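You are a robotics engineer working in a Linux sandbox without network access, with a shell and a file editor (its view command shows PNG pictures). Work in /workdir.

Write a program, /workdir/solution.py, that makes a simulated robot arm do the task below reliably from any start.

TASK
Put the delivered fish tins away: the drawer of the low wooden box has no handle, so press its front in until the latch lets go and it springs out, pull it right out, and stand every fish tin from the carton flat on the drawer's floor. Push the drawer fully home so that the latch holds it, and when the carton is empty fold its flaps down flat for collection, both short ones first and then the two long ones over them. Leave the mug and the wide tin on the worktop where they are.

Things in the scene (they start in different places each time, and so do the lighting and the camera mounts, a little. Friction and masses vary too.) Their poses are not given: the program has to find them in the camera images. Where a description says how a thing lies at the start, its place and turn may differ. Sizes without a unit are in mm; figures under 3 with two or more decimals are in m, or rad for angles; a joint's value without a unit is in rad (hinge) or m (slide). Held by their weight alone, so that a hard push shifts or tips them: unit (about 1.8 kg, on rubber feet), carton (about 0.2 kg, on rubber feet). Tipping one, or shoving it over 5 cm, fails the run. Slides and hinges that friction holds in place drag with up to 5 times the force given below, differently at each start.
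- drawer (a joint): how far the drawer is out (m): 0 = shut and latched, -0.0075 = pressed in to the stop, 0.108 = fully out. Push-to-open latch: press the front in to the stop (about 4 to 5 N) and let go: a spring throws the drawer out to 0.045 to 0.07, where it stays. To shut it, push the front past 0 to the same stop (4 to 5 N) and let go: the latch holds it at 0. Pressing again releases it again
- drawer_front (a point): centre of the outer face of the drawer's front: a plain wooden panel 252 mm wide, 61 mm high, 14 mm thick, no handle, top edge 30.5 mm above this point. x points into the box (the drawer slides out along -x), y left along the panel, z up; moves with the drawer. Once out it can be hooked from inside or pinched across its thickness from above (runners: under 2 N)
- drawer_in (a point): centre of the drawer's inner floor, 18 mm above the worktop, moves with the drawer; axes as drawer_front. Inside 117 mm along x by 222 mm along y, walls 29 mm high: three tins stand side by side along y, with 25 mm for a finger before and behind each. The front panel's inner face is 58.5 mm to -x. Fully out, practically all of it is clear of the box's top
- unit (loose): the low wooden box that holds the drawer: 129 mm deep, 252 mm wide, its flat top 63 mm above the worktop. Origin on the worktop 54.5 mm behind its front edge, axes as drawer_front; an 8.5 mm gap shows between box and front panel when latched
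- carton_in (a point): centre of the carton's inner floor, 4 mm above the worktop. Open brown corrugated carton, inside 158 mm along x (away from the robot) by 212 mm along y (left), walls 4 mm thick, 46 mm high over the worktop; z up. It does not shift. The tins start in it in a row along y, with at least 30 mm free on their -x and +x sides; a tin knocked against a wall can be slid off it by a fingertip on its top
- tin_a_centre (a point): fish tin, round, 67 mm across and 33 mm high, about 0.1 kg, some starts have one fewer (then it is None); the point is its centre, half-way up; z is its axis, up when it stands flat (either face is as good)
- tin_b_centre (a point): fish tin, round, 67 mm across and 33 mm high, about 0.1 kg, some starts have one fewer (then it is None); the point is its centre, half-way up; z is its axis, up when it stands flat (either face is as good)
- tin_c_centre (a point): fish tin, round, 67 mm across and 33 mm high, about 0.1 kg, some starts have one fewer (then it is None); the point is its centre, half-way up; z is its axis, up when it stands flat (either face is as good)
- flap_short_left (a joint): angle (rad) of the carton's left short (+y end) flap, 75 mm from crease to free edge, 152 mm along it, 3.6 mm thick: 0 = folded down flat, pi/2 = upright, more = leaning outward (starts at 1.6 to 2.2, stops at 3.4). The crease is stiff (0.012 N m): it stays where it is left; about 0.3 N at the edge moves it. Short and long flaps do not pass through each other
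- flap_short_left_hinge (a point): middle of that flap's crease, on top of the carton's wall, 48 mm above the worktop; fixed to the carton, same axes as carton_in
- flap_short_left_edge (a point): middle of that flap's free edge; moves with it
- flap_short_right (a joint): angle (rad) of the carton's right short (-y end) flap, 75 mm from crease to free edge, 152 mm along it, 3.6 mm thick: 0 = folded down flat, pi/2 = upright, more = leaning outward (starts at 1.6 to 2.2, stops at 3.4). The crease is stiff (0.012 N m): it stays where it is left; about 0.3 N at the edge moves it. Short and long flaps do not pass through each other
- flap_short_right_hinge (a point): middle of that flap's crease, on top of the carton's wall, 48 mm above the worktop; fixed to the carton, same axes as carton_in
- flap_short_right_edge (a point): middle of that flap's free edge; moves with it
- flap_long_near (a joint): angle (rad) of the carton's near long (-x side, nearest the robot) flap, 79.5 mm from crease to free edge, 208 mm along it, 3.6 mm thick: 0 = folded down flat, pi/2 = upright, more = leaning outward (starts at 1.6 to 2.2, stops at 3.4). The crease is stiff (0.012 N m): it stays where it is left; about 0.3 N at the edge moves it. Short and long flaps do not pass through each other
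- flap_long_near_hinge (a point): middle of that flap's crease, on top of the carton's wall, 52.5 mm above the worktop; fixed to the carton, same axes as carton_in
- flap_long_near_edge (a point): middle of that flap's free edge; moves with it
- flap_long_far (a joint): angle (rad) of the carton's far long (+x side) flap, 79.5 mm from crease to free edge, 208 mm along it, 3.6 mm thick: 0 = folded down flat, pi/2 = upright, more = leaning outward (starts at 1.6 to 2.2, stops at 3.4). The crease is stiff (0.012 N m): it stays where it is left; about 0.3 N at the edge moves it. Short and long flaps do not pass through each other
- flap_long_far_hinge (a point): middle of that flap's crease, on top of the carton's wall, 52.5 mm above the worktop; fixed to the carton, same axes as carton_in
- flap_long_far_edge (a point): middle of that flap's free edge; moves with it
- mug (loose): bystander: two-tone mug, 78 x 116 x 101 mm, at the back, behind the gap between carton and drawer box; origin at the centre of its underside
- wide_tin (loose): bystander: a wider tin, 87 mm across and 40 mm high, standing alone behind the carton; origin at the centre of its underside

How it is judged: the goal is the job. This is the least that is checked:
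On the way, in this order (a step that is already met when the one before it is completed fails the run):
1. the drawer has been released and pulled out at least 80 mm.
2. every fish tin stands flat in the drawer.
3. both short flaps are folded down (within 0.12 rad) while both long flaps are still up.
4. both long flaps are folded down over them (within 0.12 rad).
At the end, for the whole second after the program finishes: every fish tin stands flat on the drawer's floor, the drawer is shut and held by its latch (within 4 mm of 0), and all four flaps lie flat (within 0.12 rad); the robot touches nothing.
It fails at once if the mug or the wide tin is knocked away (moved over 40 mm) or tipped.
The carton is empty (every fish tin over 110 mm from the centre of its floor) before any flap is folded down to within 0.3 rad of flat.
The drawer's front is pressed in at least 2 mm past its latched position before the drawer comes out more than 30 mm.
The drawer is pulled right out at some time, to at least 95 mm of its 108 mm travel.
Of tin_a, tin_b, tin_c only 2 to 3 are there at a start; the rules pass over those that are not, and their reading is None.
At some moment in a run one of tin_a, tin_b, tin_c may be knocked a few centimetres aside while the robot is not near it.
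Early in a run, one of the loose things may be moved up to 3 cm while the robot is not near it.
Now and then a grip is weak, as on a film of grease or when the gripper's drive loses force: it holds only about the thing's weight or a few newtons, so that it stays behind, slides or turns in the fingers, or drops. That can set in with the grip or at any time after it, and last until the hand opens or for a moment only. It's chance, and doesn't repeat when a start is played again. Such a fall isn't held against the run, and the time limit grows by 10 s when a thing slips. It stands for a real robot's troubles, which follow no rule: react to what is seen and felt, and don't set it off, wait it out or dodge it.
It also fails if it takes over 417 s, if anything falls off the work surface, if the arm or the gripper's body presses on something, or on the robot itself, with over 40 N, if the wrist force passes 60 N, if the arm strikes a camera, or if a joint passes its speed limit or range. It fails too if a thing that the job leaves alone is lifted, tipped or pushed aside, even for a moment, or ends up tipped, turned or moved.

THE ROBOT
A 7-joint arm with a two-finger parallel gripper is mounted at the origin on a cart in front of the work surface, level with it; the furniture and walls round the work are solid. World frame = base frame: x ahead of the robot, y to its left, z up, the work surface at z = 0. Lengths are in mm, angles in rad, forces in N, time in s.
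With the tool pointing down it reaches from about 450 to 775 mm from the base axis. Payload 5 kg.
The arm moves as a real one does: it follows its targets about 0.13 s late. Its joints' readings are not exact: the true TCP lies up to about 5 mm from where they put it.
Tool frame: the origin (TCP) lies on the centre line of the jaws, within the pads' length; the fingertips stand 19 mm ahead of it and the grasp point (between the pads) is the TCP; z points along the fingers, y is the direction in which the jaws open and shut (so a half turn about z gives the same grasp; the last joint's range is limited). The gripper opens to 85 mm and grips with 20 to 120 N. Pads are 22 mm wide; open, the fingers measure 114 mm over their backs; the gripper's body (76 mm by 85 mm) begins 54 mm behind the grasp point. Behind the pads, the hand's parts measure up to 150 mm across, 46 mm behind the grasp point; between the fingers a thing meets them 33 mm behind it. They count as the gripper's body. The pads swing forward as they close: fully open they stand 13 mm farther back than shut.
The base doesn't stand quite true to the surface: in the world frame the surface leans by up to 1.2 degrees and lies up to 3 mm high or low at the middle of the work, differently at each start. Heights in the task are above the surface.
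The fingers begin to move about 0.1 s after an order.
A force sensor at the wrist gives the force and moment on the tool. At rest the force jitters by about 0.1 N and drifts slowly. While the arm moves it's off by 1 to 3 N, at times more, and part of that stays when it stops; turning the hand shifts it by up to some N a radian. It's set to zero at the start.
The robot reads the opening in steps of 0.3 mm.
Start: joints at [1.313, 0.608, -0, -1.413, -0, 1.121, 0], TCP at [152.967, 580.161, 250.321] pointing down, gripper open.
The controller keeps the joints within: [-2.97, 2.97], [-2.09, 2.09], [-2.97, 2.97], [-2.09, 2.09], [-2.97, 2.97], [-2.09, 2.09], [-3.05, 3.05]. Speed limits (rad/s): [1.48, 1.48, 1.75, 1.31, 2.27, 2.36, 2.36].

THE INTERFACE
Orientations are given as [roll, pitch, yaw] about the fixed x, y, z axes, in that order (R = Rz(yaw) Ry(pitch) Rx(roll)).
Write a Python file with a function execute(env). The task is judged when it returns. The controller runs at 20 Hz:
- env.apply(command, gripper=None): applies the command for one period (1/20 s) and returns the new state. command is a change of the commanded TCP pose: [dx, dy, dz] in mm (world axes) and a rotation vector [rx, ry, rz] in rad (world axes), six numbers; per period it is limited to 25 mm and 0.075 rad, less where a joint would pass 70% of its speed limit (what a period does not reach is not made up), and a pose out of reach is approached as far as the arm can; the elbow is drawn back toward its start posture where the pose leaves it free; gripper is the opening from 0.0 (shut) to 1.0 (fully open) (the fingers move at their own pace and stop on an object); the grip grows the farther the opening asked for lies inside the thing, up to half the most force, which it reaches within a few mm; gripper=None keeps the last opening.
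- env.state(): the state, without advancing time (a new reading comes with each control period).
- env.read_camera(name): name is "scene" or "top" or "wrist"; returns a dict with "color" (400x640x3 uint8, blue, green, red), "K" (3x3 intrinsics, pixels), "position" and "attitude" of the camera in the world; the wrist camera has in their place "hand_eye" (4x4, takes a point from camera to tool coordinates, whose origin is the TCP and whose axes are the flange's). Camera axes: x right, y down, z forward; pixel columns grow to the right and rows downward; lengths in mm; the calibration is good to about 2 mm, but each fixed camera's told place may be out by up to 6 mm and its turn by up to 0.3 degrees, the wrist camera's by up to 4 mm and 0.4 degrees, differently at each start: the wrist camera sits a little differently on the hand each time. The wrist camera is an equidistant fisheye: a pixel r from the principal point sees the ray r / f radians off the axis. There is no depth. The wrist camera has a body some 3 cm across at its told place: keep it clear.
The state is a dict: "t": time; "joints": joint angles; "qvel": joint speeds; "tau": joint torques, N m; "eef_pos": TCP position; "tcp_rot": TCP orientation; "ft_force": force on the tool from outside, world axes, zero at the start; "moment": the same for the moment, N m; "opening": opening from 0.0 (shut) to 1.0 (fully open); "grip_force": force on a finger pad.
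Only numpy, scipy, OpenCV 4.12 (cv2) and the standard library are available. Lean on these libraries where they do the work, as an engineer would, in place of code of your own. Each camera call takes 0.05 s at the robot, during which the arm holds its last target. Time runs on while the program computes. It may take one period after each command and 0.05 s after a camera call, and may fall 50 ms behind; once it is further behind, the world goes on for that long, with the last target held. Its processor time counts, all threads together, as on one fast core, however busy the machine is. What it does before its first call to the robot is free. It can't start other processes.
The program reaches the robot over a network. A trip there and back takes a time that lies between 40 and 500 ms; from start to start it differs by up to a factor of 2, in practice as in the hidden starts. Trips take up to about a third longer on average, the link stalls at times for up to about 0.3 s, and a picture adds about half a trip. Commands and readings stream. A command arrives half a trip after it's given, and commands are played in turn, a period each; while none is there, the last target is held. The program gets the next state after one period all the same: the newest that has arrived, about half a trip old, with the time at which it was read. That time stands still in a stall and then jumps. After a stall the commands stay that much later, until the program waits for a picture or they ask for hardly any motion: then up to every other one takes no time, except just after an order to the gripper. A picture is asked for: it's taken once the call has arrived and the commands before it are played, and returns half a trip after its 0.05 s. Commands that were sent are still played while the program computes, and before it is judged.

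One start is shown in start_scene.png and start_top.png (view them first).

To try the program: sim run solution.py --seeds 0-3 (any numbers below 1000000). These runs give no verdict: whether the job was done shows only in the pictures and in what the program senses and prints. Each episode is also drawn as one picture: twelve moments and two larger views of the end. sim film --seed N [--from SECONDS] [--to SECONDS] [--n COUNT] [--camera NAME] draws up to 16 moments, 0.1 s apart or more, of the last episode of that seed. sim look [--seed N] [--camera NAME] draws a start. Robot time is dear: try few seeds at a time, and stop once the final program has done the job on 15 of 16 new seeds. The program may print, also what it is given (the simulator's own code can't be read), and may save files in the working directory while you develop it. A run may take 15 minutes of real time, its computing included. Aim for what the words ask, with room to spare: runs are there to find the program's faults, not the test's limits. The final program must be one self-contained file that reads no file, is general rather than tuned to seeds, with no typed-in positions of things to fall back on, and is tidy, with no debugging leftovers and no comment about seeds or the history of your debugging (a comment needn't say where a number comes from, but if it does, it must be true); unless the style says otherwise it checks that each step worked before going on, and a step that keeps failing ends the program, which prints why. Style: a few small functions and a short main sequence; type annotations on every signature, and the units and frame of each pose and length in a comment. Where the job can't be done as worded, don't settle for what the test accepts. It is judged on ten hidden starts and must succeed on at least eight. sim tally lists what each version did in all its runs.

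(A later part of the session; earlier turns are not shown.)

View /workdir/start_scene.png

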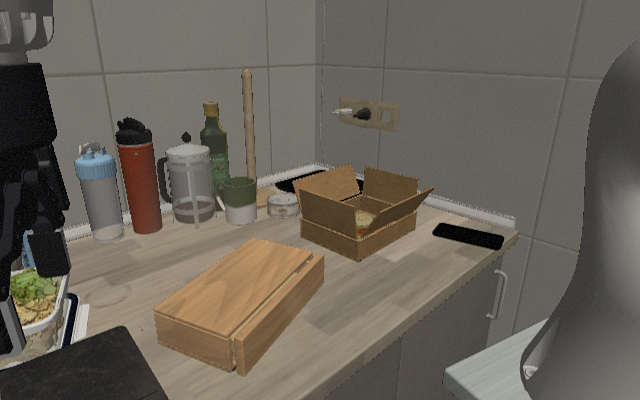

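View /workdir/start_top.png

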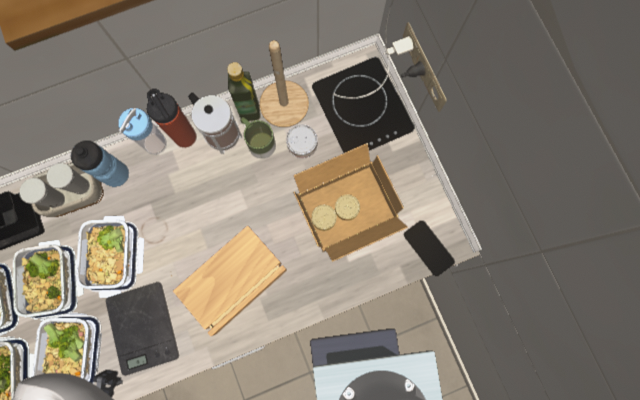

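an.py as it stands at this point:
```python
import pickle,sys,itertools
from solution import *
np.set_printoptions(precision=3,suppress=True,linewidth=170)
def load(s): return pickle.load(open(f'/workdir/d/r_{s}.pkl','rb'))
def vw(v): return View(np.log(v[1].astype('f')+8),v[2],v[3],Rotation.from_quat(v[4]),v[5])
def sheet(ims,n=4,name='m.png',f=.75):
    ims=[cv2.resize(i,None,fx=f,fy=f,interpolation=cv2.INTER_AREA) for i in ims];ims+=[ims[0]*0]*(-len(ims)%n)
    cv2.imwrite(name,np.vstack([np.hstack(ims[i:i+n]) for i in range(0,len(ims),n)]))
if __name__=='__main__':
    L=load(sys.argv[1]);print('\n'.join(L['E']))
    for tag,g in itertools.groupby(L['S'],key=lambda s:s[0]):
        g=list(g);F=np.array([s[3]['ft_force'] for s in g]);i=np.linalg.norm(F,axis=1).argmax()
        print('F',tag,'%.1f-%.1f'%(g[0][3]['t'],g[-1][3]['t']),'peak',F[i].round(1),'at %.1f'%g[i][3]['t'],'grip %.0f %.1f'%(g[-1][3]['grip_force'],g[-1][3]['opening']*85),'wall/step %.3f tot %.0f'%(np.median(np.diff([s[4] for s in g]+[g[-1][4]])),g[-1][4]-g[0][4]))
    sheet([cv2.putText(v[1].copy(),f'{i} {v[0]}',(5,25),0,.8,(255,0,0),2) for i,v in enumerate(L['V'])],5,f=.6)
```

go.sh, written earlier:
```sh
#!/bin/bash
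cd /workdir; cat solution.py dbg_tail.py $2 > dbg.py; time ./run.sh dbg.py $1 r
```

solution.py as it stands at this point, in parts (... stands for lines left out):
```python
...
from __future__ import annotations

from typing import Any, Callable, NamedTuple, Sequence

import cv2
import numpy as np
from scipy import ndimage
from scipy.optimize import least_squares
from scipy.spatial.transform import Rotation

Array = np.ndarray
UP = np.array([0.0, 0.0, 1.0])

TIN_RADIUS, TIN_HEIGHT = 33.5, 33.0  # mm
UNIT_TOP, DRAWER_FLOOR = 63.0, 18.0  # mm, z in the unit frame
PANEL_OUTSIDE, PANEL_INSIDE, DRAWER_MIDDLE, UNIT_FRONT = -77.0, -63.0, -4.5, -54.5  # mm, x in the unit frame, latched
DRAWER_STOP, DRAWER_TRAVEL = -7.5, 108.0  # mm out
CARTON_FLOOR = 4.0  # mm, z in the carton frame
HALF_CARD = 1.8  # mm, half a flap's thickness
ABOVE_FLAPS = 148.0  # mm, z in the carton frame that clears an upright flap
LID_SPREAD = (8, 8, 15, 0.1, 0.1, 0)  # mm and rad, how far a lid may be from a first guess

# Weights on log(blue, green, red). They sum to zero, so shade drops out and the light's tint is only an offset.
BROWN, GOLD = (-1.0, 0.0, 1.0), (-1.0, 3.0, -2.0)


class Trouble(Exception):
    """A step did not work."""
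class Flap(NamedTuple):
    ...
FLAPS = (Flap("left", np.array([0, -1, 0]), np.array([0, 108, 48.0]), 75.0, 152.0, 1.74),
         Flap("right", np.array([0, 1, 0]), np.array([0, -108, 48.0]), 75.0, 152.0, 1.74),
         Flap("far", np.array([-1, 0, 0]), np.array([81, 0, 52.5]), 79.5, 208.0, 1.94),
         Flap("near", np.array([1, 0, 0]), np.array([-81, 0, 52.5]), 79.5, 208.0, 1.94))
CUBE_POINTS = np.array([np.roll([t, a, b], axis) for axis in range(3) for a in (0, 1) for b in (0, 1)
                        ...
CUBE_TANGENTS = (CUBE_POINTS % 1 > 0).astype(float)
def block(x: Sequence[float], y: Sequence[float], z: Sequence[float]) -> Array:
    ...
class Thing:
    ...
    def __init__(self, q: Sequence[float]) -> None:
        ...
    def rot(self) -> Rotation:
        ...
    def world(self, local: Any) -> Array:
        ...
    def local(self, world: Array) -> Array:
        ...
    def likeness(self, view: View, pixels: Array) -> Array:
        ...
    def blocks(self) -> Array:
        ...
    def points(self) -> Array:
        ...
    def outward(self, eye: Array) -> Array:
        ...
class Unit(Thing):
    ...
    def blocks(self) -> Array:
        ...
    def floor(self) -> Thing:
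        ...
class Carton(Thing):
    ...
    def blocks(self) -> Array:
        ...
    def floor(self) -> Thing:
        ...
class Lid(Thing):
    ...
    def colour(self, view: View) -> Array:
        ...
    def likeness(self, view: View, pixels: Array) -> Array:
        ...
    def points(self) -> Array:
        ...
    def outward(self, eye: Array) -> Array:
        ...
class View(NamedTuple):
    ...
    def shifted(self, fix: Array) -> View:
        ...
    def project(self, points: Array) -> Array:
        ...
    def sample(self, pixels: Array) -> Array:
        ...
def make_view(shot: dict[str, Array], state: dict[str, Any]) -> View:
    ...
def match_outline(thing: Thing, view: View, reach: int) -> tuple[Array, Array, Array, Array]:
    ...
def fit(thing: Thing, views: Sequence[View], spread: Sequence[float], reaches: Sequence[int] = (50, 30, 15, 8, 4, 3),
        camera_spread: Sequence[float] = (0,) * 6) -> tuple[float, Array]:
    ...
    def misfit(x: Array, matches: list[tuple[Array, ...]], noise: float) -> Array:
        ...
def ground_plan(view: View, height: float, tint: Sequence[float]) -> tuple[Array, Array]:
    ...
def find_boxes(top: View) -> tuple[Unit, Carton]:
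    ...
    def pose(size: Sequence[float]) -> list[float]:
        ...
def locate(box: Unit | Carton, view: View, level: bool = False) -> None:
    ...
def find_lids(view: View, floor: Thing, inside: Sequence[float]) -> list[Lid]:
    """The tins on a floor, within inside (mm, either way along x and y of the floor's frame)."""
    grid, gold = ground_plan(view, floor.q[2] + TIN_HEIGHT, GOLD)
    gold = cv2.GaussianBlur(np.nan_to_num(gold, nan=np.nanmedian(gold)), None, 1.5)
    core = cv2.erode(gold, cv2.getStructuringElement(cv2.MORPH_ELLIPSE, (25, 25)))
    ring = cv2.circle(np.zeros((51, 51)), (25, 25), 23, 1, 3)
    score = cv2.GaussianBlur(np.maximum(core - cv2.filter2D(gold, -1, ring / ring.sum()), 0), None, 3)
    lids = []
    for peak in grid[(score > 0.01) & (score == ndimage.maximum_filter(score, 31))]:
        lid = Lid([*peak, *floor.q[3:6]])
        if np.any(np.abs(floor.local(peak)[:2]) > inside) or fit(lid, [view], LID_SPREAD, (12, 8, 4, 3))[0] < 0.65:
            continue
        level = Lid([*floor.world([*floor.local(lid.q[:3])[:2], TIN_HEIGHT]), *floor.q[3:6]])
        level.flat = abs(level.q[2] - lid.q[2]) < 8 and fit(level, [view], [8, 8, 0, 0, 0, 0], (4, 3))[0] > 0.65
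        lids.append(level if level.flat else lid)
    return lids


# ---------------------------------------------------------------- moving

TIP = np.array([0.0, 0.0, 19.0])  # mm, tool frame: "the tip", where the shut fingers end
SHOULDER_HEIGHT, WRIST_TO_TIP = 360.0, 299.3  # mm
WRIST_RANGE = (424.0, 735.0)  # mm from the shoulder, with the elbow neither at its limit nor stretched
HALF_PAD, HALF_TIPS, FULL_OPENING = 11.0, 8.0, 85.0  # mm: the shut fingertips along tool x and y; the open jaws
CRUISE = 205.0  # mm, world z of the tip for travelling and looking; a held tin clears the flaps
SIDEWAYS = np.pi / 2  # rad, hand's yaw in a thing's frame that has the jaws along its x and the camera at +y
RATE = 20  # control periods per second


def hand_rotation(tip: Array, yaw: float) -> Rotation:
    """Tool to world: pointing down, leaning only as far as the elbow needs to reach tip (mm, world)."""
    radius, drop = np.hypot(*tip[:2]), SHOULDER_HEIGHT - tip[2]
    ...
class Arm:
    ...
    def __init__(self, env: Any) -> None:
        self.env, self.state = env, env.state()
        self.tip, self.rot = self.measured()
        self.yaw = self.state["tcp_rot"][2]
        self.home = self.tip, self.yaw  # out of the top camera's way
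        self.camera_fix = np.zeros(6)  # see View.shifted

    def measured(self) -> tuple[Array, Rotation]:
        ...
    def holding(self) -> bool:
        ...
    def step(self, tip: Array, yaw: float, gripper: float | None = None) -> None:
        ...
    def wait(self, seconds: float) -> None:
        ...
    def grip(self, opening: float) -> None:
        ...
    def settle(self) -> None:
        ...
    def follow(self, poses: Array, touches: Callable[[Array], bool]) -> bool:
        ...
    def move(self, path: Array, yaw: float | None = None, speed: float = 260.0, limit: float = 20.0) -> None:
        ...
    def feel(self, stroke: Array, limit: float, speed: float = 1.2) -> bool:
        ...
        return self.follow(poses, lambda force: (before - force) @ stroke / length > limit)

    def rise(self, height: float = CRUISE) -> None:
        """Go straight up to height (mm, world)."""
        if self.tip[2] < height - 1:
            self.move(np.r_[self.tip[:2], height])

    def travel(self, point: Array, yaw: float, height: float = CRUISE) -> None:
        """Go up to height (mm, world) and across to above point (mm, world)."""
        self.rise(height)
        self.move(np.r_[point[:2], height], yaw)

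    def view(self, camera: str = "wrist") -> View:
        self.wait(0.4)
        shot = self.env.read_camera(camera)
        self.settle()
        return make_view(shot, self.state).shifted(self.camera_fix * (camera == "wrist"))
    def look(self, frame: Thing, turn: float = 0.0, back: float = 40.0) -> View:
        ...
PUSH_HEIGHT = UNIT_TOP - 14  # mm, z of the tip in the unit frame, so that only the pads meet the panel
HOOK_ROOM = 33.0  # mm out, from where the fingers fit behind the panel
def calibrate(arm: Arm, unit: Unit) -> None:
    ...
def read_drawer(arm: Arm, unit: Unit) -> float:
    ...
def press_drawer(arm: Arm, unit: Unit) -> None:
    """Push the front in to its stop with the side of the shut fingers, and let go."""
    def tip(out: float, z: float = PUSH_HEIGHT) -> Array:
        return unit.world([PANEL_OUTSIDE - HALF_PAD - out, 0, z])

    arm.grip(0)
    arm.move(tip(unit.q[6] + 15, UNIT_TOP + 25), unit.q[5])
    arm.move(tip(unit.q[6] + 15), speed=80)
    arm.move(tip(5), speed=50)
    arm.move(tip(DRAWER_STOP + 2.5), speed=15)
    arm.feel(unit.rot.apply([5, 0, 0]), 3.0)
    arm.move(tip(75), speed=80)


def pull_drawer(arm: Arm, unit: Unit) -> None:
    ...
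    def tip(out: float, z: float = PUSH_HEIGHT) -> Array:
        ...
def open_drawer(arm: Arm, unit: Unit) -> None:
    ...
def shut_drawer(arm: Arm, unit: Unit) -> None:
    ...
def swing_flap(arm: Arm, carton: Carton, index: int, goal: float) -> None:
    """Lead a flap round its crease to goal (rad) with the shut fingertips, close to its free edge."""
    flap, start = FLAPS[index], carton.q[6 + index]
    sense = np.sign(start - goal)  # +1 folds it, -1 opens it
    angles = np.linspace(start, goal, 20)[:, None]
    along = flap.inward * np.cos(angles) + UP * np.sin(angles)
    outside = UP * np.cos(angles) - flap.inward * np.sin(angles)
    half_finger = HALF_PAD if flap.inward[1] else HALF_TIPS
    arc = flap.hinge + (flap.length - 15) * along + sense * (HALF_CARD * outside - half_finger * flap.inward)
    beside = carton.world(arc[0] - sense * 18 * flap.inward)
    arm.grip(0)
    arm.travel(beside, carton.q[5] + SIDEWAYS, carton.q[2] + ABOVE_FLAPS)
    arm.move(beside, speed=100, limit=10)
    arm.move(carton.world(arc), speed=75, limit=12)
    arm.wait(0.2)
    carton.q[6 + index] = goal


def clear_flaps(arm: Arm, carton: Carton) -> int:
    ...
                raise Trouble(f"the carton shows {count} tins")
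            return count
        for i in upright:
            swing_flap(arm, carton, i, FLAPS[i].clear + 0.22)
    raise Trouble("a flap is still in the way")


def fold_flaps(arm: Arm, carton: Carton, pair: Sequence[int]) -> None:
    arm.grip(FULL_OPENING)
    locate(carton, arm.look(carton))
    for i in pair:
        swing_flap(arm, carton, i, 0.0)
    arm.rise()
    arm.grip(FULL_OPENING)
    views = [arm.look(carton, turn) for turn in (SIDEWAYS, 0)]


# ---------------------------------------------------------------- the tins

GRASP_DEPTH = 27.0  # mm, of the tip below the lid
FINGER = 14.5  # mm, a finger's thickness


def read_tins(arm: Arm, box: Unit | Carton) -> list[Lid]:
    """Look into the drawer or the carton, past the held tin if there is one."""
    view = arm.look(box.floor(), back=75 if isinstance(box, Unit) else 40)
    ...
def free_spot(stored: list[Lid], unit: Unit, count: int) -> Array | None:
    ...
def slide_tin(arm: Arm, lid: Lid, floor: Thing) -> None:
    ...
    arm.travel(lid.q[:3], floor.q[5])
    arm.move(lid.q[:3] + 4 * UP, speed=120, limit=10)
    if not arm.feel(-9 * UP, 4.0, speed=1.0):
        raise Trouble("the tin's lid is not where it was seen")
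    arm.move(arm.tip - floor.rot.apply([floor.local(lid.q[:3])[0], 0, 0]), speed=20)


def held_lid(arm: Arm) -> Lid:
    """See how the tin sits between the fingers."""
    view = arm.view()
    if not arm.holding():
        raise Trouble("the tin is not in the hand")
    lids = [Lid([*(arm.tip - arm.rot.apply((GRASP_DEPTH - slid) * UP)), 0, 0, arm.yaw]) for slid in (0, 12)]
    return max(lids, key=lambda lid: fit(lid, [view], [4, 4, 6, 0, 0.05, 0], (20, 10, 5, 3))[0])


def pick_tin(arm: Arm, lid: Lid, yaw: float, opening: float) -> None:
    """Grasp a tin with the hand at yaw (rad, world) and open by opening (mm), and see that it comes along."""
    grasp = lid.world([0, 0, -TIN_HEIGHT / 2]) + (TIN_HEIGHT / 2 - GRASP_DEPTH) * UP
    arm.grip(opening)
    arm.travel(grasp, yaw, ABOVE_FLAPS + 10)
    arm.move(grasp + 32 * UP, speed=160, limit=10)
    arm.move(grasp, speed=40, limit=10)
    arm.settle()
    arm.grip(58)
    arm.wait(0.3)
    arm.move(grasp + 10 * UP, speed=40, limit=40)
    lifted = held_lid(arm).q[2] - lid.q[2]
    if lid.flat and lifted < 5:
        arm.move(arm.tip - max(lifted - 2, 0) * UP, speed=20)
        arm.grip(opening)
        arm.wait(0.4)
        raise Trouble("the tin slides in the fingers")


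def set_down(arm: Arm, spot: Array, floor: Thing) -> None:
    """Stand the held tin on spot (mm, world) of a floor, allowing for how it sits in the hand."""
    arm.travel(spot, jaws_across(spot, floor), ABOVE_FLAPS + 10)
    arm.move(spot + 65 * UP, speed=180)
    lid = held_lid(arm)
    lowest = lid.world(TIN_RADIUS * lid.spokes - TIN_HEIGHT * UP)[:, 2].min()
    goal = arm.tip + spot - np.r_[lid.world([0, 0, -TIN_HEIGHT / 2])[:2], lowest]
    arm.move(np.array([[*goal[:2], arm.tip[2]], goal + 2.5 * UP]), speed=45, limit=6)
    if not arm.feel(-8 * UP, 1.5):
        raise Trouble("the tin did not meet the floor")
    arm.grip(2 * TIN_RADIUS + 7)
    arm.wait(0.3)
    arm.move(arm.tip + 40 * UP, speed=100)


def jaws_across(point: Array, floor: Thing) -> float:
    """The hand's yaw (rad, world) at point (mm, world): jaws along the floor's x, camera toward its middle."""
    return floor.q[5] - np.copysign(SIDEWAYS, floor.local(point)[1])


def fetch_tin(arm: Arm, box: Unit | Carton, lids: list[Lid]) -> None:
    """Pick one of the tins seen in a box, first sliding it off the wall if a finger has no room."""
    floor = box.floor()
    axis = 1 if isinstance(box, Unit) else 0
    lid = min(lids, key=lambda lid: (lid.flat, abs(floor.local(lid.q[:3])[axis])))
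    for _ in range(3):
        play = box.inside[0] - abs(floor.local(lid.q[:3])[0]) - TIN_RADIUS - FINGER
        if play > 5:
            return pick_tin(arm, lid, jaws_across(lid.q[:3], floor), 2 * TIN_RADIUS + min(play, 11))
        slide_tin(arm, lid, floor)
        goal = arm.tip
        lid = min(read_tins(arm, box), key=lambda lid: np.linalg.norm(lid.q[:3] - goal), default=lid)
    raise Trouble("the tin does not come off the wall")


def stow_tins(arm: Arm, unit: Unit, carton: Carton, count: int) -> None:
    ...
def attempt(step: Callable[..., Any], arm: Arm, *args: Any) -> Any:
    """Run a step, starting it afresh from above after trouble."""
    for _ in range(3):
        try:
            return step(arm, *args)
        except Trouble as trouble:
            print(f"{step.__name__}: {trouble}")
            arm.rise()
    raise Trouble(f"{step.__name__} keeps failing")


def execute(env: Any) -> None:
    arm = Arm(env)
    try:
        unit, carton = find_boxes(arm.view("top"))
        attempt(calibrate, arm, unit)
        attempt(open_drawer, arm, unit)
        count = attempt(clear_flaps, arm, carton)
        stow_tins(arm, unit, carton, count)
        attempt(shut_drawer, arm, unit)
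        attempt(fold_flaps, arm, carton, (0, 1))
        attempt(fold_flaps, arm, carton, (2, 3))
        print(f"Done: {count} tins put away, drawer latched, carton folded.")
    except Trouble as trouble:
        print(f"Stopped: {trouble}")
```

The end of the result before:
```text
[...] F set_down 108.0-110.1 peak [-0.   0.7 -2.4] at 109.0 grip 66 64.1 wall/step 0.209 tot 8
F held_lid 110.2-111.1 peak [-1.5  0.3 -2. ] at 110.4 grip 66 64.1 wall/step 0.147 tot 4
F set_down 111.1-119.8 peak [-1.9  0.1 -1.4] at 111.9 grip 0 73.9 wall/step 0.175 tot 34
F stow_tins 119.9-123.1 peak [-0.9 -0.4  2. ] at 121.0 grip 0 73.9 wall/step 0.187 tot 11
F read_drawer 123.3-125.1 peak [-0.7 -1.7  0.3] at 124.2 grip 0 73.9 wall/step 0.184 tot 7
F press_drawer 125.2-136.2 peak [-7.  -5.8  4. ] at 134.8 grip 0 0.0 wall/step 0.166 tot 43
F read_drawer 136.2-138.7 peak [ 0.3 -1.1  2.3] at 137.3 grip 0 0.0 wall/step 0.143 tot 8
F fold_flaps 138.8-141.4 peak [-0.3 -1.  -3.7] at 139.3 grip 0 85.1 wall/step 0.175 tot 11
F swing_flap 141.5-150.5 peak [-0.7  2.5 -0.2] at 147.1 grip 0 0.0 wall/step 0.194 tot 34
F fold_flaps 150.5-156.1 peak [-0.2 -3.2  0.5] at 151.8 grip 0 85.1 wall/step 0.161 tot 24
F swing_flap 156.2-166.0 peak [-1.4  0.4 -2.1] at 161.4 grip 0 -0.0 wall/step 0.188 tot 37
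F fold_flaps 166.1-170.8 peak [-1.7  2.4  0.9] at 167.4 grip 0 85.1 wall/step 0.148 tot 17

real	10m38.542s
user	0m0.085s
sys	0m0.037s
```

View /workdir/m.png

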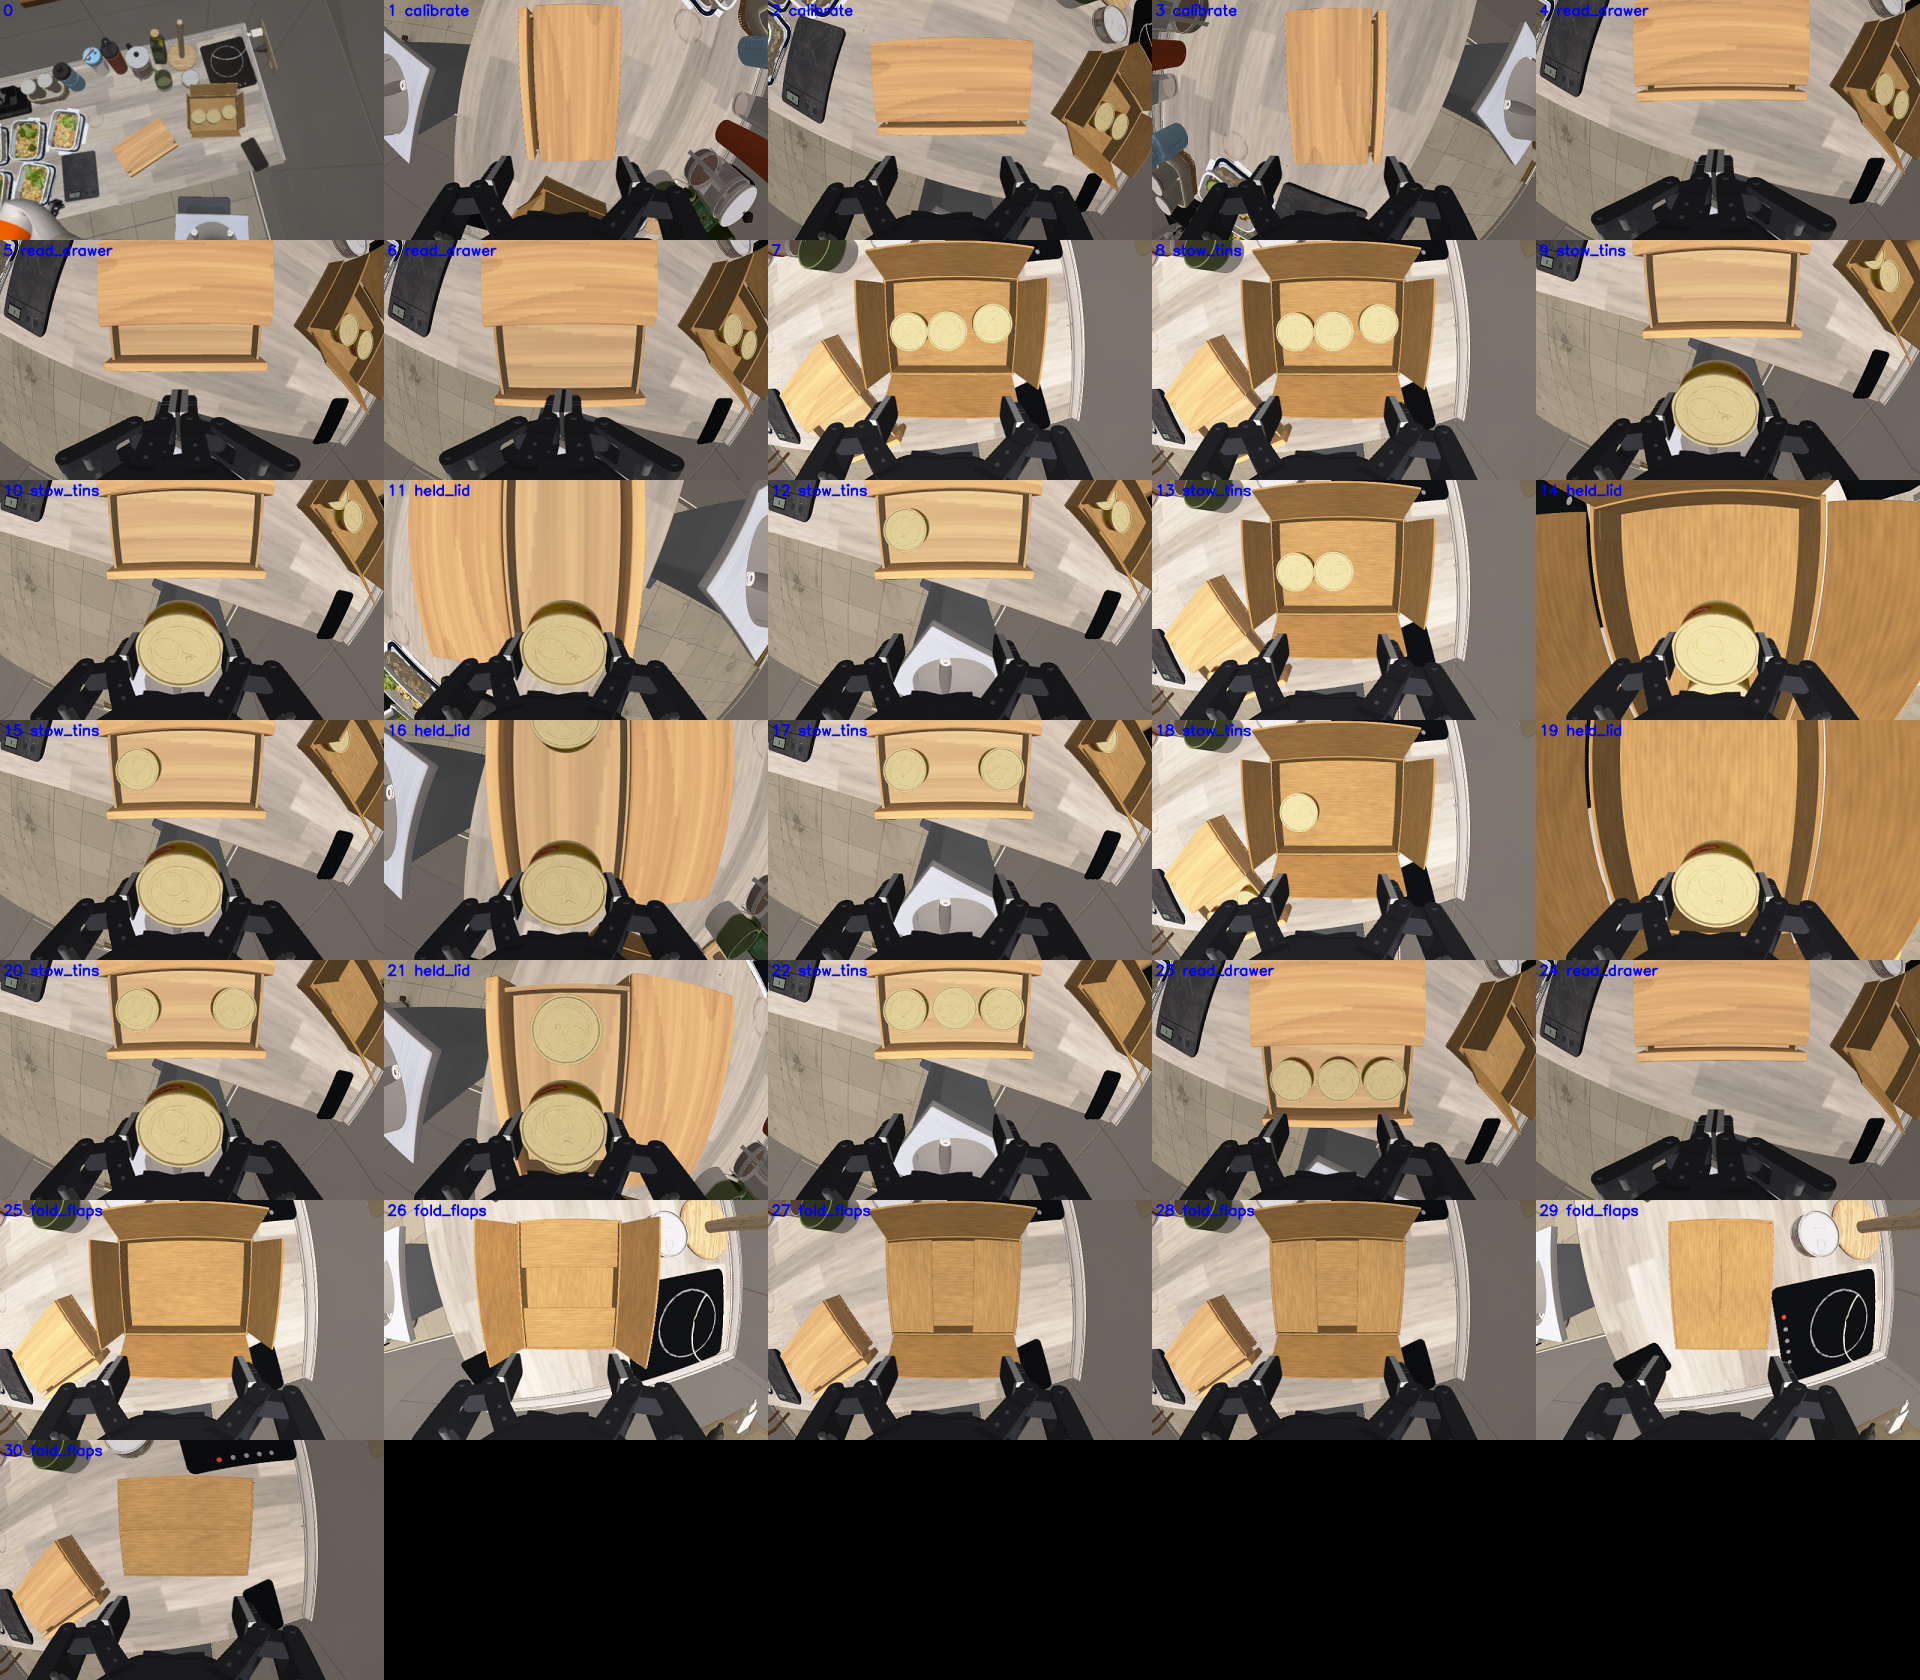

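```bash
cd /workdir; cp solution.py v1.py; cp d/r_6.pkl d/r_6b.pkl; cat > ed.py <<'E'
import re
class Ed:
    def __init__(s): s.s=open('/workdir/solution.py').read()
    def rep(s,a,b):
        assert a in s.s,a
        s.s=s.s.replace(a,b)
    def fn(s,name,new,ind=''):
        m=re.search(r'^%sdef %s\(.*?\n(?=\n+%s\S|\n\n|\Z)'%(ind,name,ind),s.s,re.S|re.M);assert m,name
        s.s=s.s[:m.start()]+new.strip('\n')+'\n'+s.s[m.end():]
    def save(s): open('/workdir/solution.py','w').write(s.s)
E
python3 - <<'E'
from ed import Ed
e=Ed()
e.fn('locate','''
def best_fit(guesses: Sequence[Thing], views: Sequence[View], spread: Sequence[float],
             reaches: Sequence[int]) -> tuple[float, Any]:
    """Fit all guesses; returns the best share and guess. The first stands unless another is clearly better."""
    shares = [fit(guess, views, spread, reaches)[0] for guess in guesses]
    best = np.argmax(shares) if max(shares) > shares[0] + 0.05 else 0
    return shares[best], guesses[best]


def locate(box: Unit | Carton, view: View, level: bool = False) -> None:
    """Update where the box stands and its joints; with level, also its height and lean."""
    trial = type(box)(box.q)
    share, _ = fit(trial, [view], [15, 15, *([5, 0.01, 0.01] if level else [0, 0, 0]), 0.05, *box.joint_spread])
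    if share < 0.7:
        raise Trouble(f"only {share:.0%} of the {type(box).__name__.lower()}'s outline is where it should be")
    box.q = trial.q


def fit_lid(near: Array, views: Sequence[View]) -> tuple[float, Lid]:
    """Fit a lid at any lean near a point (mm, world); returns the share of its rim that was found, and the lid."""
    guesses = [Lid([*near, *lean, 0]) for lean in ((0, 0), (0.5, 0), (-0.5, 0), (0, 0.5), (0, -0.5))]
    return best_fit(guesses, views, [8, 8, 15, 0.15, 0.15, 0], (12, 8, 4, 3))
''')
e.rep('''        lid = Lid([*peak, *floor.q[3:6]])
        if np.any(np.abs(floor.local(peak)[:2]) > inside) or fit(lid, [view], LID_SPREAD, (12, 8, 4, 3))[0] < 0.65:
            continue
''','''        if np.any(np.abs(floor.local(peak)[:2]) > inside):
            continue
        share, lid = fit_lid(peak, [view])
        if share < 0.65:
            continue
''')
e.rep("LID_SPREAD = (8, 8, 15, 0.1, 0.1, 0)  # mm and rad, how far a lid may be from a first guess\n","")
e.rep("ABOVE_FLAPS = 148.0  # mm, z in the carton frame that clears an upright flap\n","")
e.rep("CRUISE = 205.0  # mm, world z of the tip for travelling and looking; a held tin clears the flaps\n",
"CRUISE, LOOKOUT = 165.0, 205.0  # mm, world z of the tip: where a held tin clears the flaps; for pictures\n")
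e.fn('move','''
    def move(self, path: Any, yaw: float | None = None, speed: Any = 280.0, limit: float = 20.0) -> None:
        """Move the tip through one or more points (mm, world), rounding corners and turning to yaw on the last leg.

        speed is in mm/s, for all legs or for each; the force may grow by limit (N).
        """
        poses = np.vstack([self.tip, path])
        poses = np.c_[poses, [self.yaw] * (len(poses) - 1) + [self.yaw if yaw is None else yaw]]
        legs = np.diff(poses, axis=0)
        radial = np.abs(np.diff(np.linalg.norm(poses[:, :2], axis=1)))  # the slow elbow makes this part
        times = np.max([np.linalg.norm(legs[:, :3], axis=1) / speed, radial / 140, np.abs(legs[:, 3]) / 1.35], axis=0)
        times = np.r_[0, np.cumsum(times)]
        clock = np.arange(-0.1, times[-1] + 0.21, 1 / RATE)
        poses = ndimage.uniform_filter1d([np.interp(clock, times, axis) for axis in poses.T], 7, mode="nearest").T
        most = np.linalg.norm(self.state["ft_force"]) + limit
        if self.follow(poses, lambda force: np.linalg.norm(force) > most):
            raise Trouble(f"the hand met something at {self.tip.round()}")
''','    ')
e.fn('rise','''
    def rise(self) -> None:
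        self.move(np.r_[self.tip[:2], max(self.tip[2], CRUISE)])
''','    ')
e.fn('travel','''
    def travel(self, point: Array, yaw: float, height: float = CRUISE) -> None:
        """Go up clear of the flaps, then across to height (mm, world) above point (mm, world)."""
        self.move([[*self.tip[:2], max(self.tip[2], CRUISE)], [*point[:2], height]], yaw)
''','    ')
e.fn('look','''
    def look(self, frame: Thing, turn: float = 0.0, back: float = 40.0, left: float = 0.0) -> View:
        """View a frame's origin from above, the hand turned by turn (rad) in it and set back and left of it (mm)."""
        offset = Rotation.from_euler("z", turn).apply([-back, left, 0])
        self.travel(frame.world(offset), frame.q[5] + turn, LOOKOUT)
        return self.view()
''','    ')
e.fn('grip','''
    def grip(self, opening: float, lift: float = 0.0) -> None:
        """Order an opening (mm), and raise the hand by lift (mm)."""
        self.step(self.tip + lift * UP, self.yaw, opening / FULL_OPENING)
''','    ')
e.rep("self.home = self.tip, self.yaw  #","self.home = self.tip, self.yaw, self.tip[2]  # arguments of travel:")
e.rep('''    arm.move(tip(unit.q[6] + 15), speed=80)
    arm.move(tip(5), speed=50)
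    arm.move(tip(DRAWER_STOP + 2.5), speed=15)
''','''    arm.move([tip(unit.q[6] + 15), tip(5), tip(DRAWER_STOP + 2.5)], speed=[80, 55, 15])
''')
e.rep(", carton.q[2] + ABOVE_FLAPS)",")");e.rep(", ABOVE_FLAPS + 10)",")")
e.fn('fold_flaps','''
def read_flaps(arm: Arm, carton: Carton, pair: Sequence[int]) -> list[int]:
    """Measure a pair of flaps from the side, where a raised one alters the outline; returns those not flat."""
    view = arm.look(carton, back=70, left=110)
    for i in pair:
        joint = np.eye(len(carton.q))[6 + i]
        guesses = [Carton(np.where(joint, angle, carton.q)) for angle in (carton.q[6 + i], 0.3, 0.8, 1.4, 2.0)]
        carton.q = best_fit(guesses, [view], 0.1 * joint, (15, 8, 4, 3))[1].q
    return [i for i in pair if carton.q[6 + i] > FLAT]


def fold_flaps(arm: Arm, carton: Carton, pair: Sequence[int]) -> None:
    for i in pair:
        if carton.q[6 + i] > FLAT:
            swing_flap(arm, carton, i, 0.0)
    if raised := read_flaps(arm, carton, pair):
        raise Trouble(f"the {FLAPS[raised[0]].name} flap is not flat")


def check_empty(arm: Arm, carton: Carton) -> None:
    arm.grip(FULL_OPENING)
    if read_tins(arm, carton):
        raise Trouble("the carton is not empty")
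''')
e.rep("the flaps\n\ndef swing","the flaps\n\nSHORT_FLAPS, LONG_FLAPS = (0, 1), (2, 3)  # indices in FLAPS\nFLAT = 0.08  # rad, the most that a folded flap may stand up\n\n\ndef swing")
e.rep("        attempt(fold_flaps, arm, carton, (0, 1))","        attempt(check_empty, arm, carton)\n        attempt(fold_flaps, arm, carton, SHORT_FLAPS)")
e.rep("carton, (2, 3))","carton, LONG_FLAPS)")
e.fn('held_lid','''
def held_lid(arm: Arm) -> Lid:
    """See how the tin sits between the fingers: it may have slid down, or lean about the jaws' axis."""
    view = arm.view()
    if not arm.holding():
        raise Trouble("the tin is not in the hand")
    for pitches, spread in (([0], 0), ([0.4, -0.4], 0.2)):
        guesses = [Lid([*(arm.tip - arm.rot.apply((GRASP_DEPTH - slid) * UP)), 0, pitch, arm.yaw])
                   for slid in (2, 14) for pitch in pitches]
        share, lid = best_fit(guesses, [view], [4, 4, 6, 0, spread, 0], (20, 10, 5, 3))
        if share > 0.6:
            break
    return lid
''')
e.rep('''    arm.move(grasp + 32 * UP, speed=160, limit=10)
    arm.move(grasp, speed=40, limit=10)
    arm.settle()
    arm.grip(58)
    arm.wait(0.3)
    arm.move(grasp + 10 * UP, speed=40, limit=40)
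''','''    arm.move([grasp + 32 * UP, grasp], speed=[180, 40], limit=10)
    arm.settle()
    for squeeze in (0, 0, 1, 2, 3, 4, 5, 6, 9):
        arm.grip(2 * TIN_RADIUS - squeeze, lift=0.2)  # the pads swing forward and would press the tin on the floor
    arm.move(grasp + 12 * UP, speed=40, limit=35)
''')
e.rep("GRASP_DEPTH = 27.0","GRASP_DEPTH = 28.0")
e.rep("arm.move(np.array([[*goal[:2], arm.tip[2]], goal + 2.5 * UP]), speed=45, limit=6)","arm.move([[*goal[:2], arm.tip[2]], goal + 1.8 * UP], speed=45, limit=6)")
e.rep('''    for _ in range(3):
        play =''','''    for _ in range(3):
        lid = measure_lean(arm, lid)
        play =''')
e.rep("def fetch_tin(",'''def measure_lean(arm: Arm, lid: Lid) -> Lid:
    """The lid as seen from two sides, unless it is known to stand flat."""
    if lid.flat:
        return lid
    frame = Thing([*lid.q[:3], 0, 0, arm.yaw])
    share, lid = fit_lid(lid.q[:3], [arm.look(frame, back=70, left=left) for left in (-30, 50)])
    if share < 0.55:
        raise Trouble("cannot make out how a tin lies")
    return lid


def fetch_tin(''')
e.fn('stow_tins','''
def find_stray(arm: Arm, unit: Unit, carton: Carton, first: View) -> Lid:
    """Find a dropped tin: a bright lid outside the drawer that the first top view does not show."""
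    arm.travel(*arm.home)
    top = arm.view("top")
    for seen in find_lids(top, Thing([*(unit.q[:5] + carton.q[:5]) / 2, 0]), (300, 450)):
        new = np.linalg.norm(seen.colour(top) - seen.colour(first)) > 0.1
        bright = seen.colour(top)[1] > np.median(top.image[..., 1])
        if new and bright and np.any(np.abs(unit.floor().local(seen.q[:3])[:2]) > unit.inside):
            view = arm.look(Thing([*seen.q[:3], 0, 0, np.arctan2(seen.q[1], seen.q[0])]), back=70)
            floors = [Thing([*unit.world([*unit.local(seen.q[:3])[:2], z]), *unit.q[3:6]]) for z in (0, UNIT_TOP)]
            if lids := [lid for floor in floors for lid in find_lids(view, floor, (50, 50))]:
                return measure_lean(arm, max(lids, key=lambda lid: lid.flat))
    raise Trouble("a tin is missing, or lies on its side")


def fetch_stray(arm: Arm, unit: Unit, carton: Carton, first: View) -> None:
    """Pick up a dropped tin, with the hand turned so that the fingers and the camera have the most room."""
    arm.grip(FULL_OPENING)
    lid = find_stray(arm, unit, carton, first)
    obstacles = np.vstack([unit.points(), carton.points()])
    hand = np.array([[0, 46, -15], [0, -46, -15], [0, 62, 40], [0, -62, 40], [0, 50, 80], [0, -50, 80],
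                     [80, -10, 115]])  # mm from the lid, x toward the camera, z up
    yaws = arm.yaw + np.linspace(-2.4, 2.4, 33)
    room = np.array([cdist(lid.q[:3] + Rotation.from_euler("z", yaw).apply(hand), obstacles).min() for yaw in yaws])
    if room.max() < 10:
        raise Trouble("there is no room for the hand at the dropped tin")
    pick_tin(arm, lid, yaws[np.argmax(np.minimum(room, 40) - np.abs(yaws - arm.yaw))], 2 * TIN_RADIUS + 11)


def move_tin(arm: Arm, unit: Unit, carton: Carton, first: View, stored: list[Lid], count: int) -> None:
    """Stand one tin in the drawer: one that lies badly in it, else one from the carton, else a dropped one."""
    if not arm.holding():
        if free_spot(stored, unit, count) is None:
            fetch_tin(arm, unit, stored)
        elif lids := read_tins(arm, carton):
            fetch_tin(arm, carton, lids)
        else:
            fetch_stray(arm, unit, carton, first)
    spot = free_spot(read_tins(arm, unit), unit, count)
    if spot is None:
        set_down(arm, carton.floor().q[:3], carton.floor())
        raise Trouble("the tins in the drawer leave no room")
    set_down(arm, spot, unit.floor())


def stow_tins(arm: Arm, unit: Unit, carton: Carton, first: View, count: int) -> None:
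    """Move tins until the drawer shows all count of them standing flat."""
    stored: list[Lid] = []
    for _ in range(count + 4):
        try:
            move_tin(arm, unit, carton, first, stored, count)
        except Trouble as trouble:
            print(f"move_tin: {trouble}")
        stored = attempt(read_tins, arm, unit)
        if sum(lid.flat for lid in stored) == count:
            return
    raise Trouble("the tins could not all be stood in the drawer")
''')
e.rep("from scipy.spatial.transform","from scipy.spatial.distance import cdist\nfrom scipy.spatial.transform")
e.rep('''        unit, carton = find_boxes(arm.view("top"))''','''        first = arm.view("top")
        unit, carton = find_boxes(first)''')
e.rep("stow_tins(arm, unit, carton, count)","stow_tins(arm, unit, carton, first, count)")
e.save()
E
cat > t6.py <<'E'
from an import *
L=load('6b');c=Carton([597.375,1.301,4.312,0.002,0.007,0.055,0,0,1.97,2.08]);ims=[]
for i in (26,27):
    v=vw(L['V'][i]);im=cv2.resize(L['V'][i][1],None,fx=4,fy=4,interpolation=cv2.INTER_CUBIC)
    for a,col in ((0,(255,0,0)),(.12,(0,0,255))):
        for f in FLAPS[:2]:
            for sx in (-1,1):
                p=v.project(c.world(f.hinge+75*(f.inward*np.cos(a)+UP*np.sin(a))+[76*sx,0,1.8]));cv2.circle(im,tuple(np.round(p*4+1.5).astype(int).tolist()),2,col,-1)
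    ims.append(im[100:1100,750:1750])
sheet(ims,2,'m1.png',1)
E
python3 t6.py; ./go.sh 7,10; for s in 7 10; do python3 an.py $s | grep -v "fit Lid\|>" | cut -c1-150; cp m.png m$s.png; done
```

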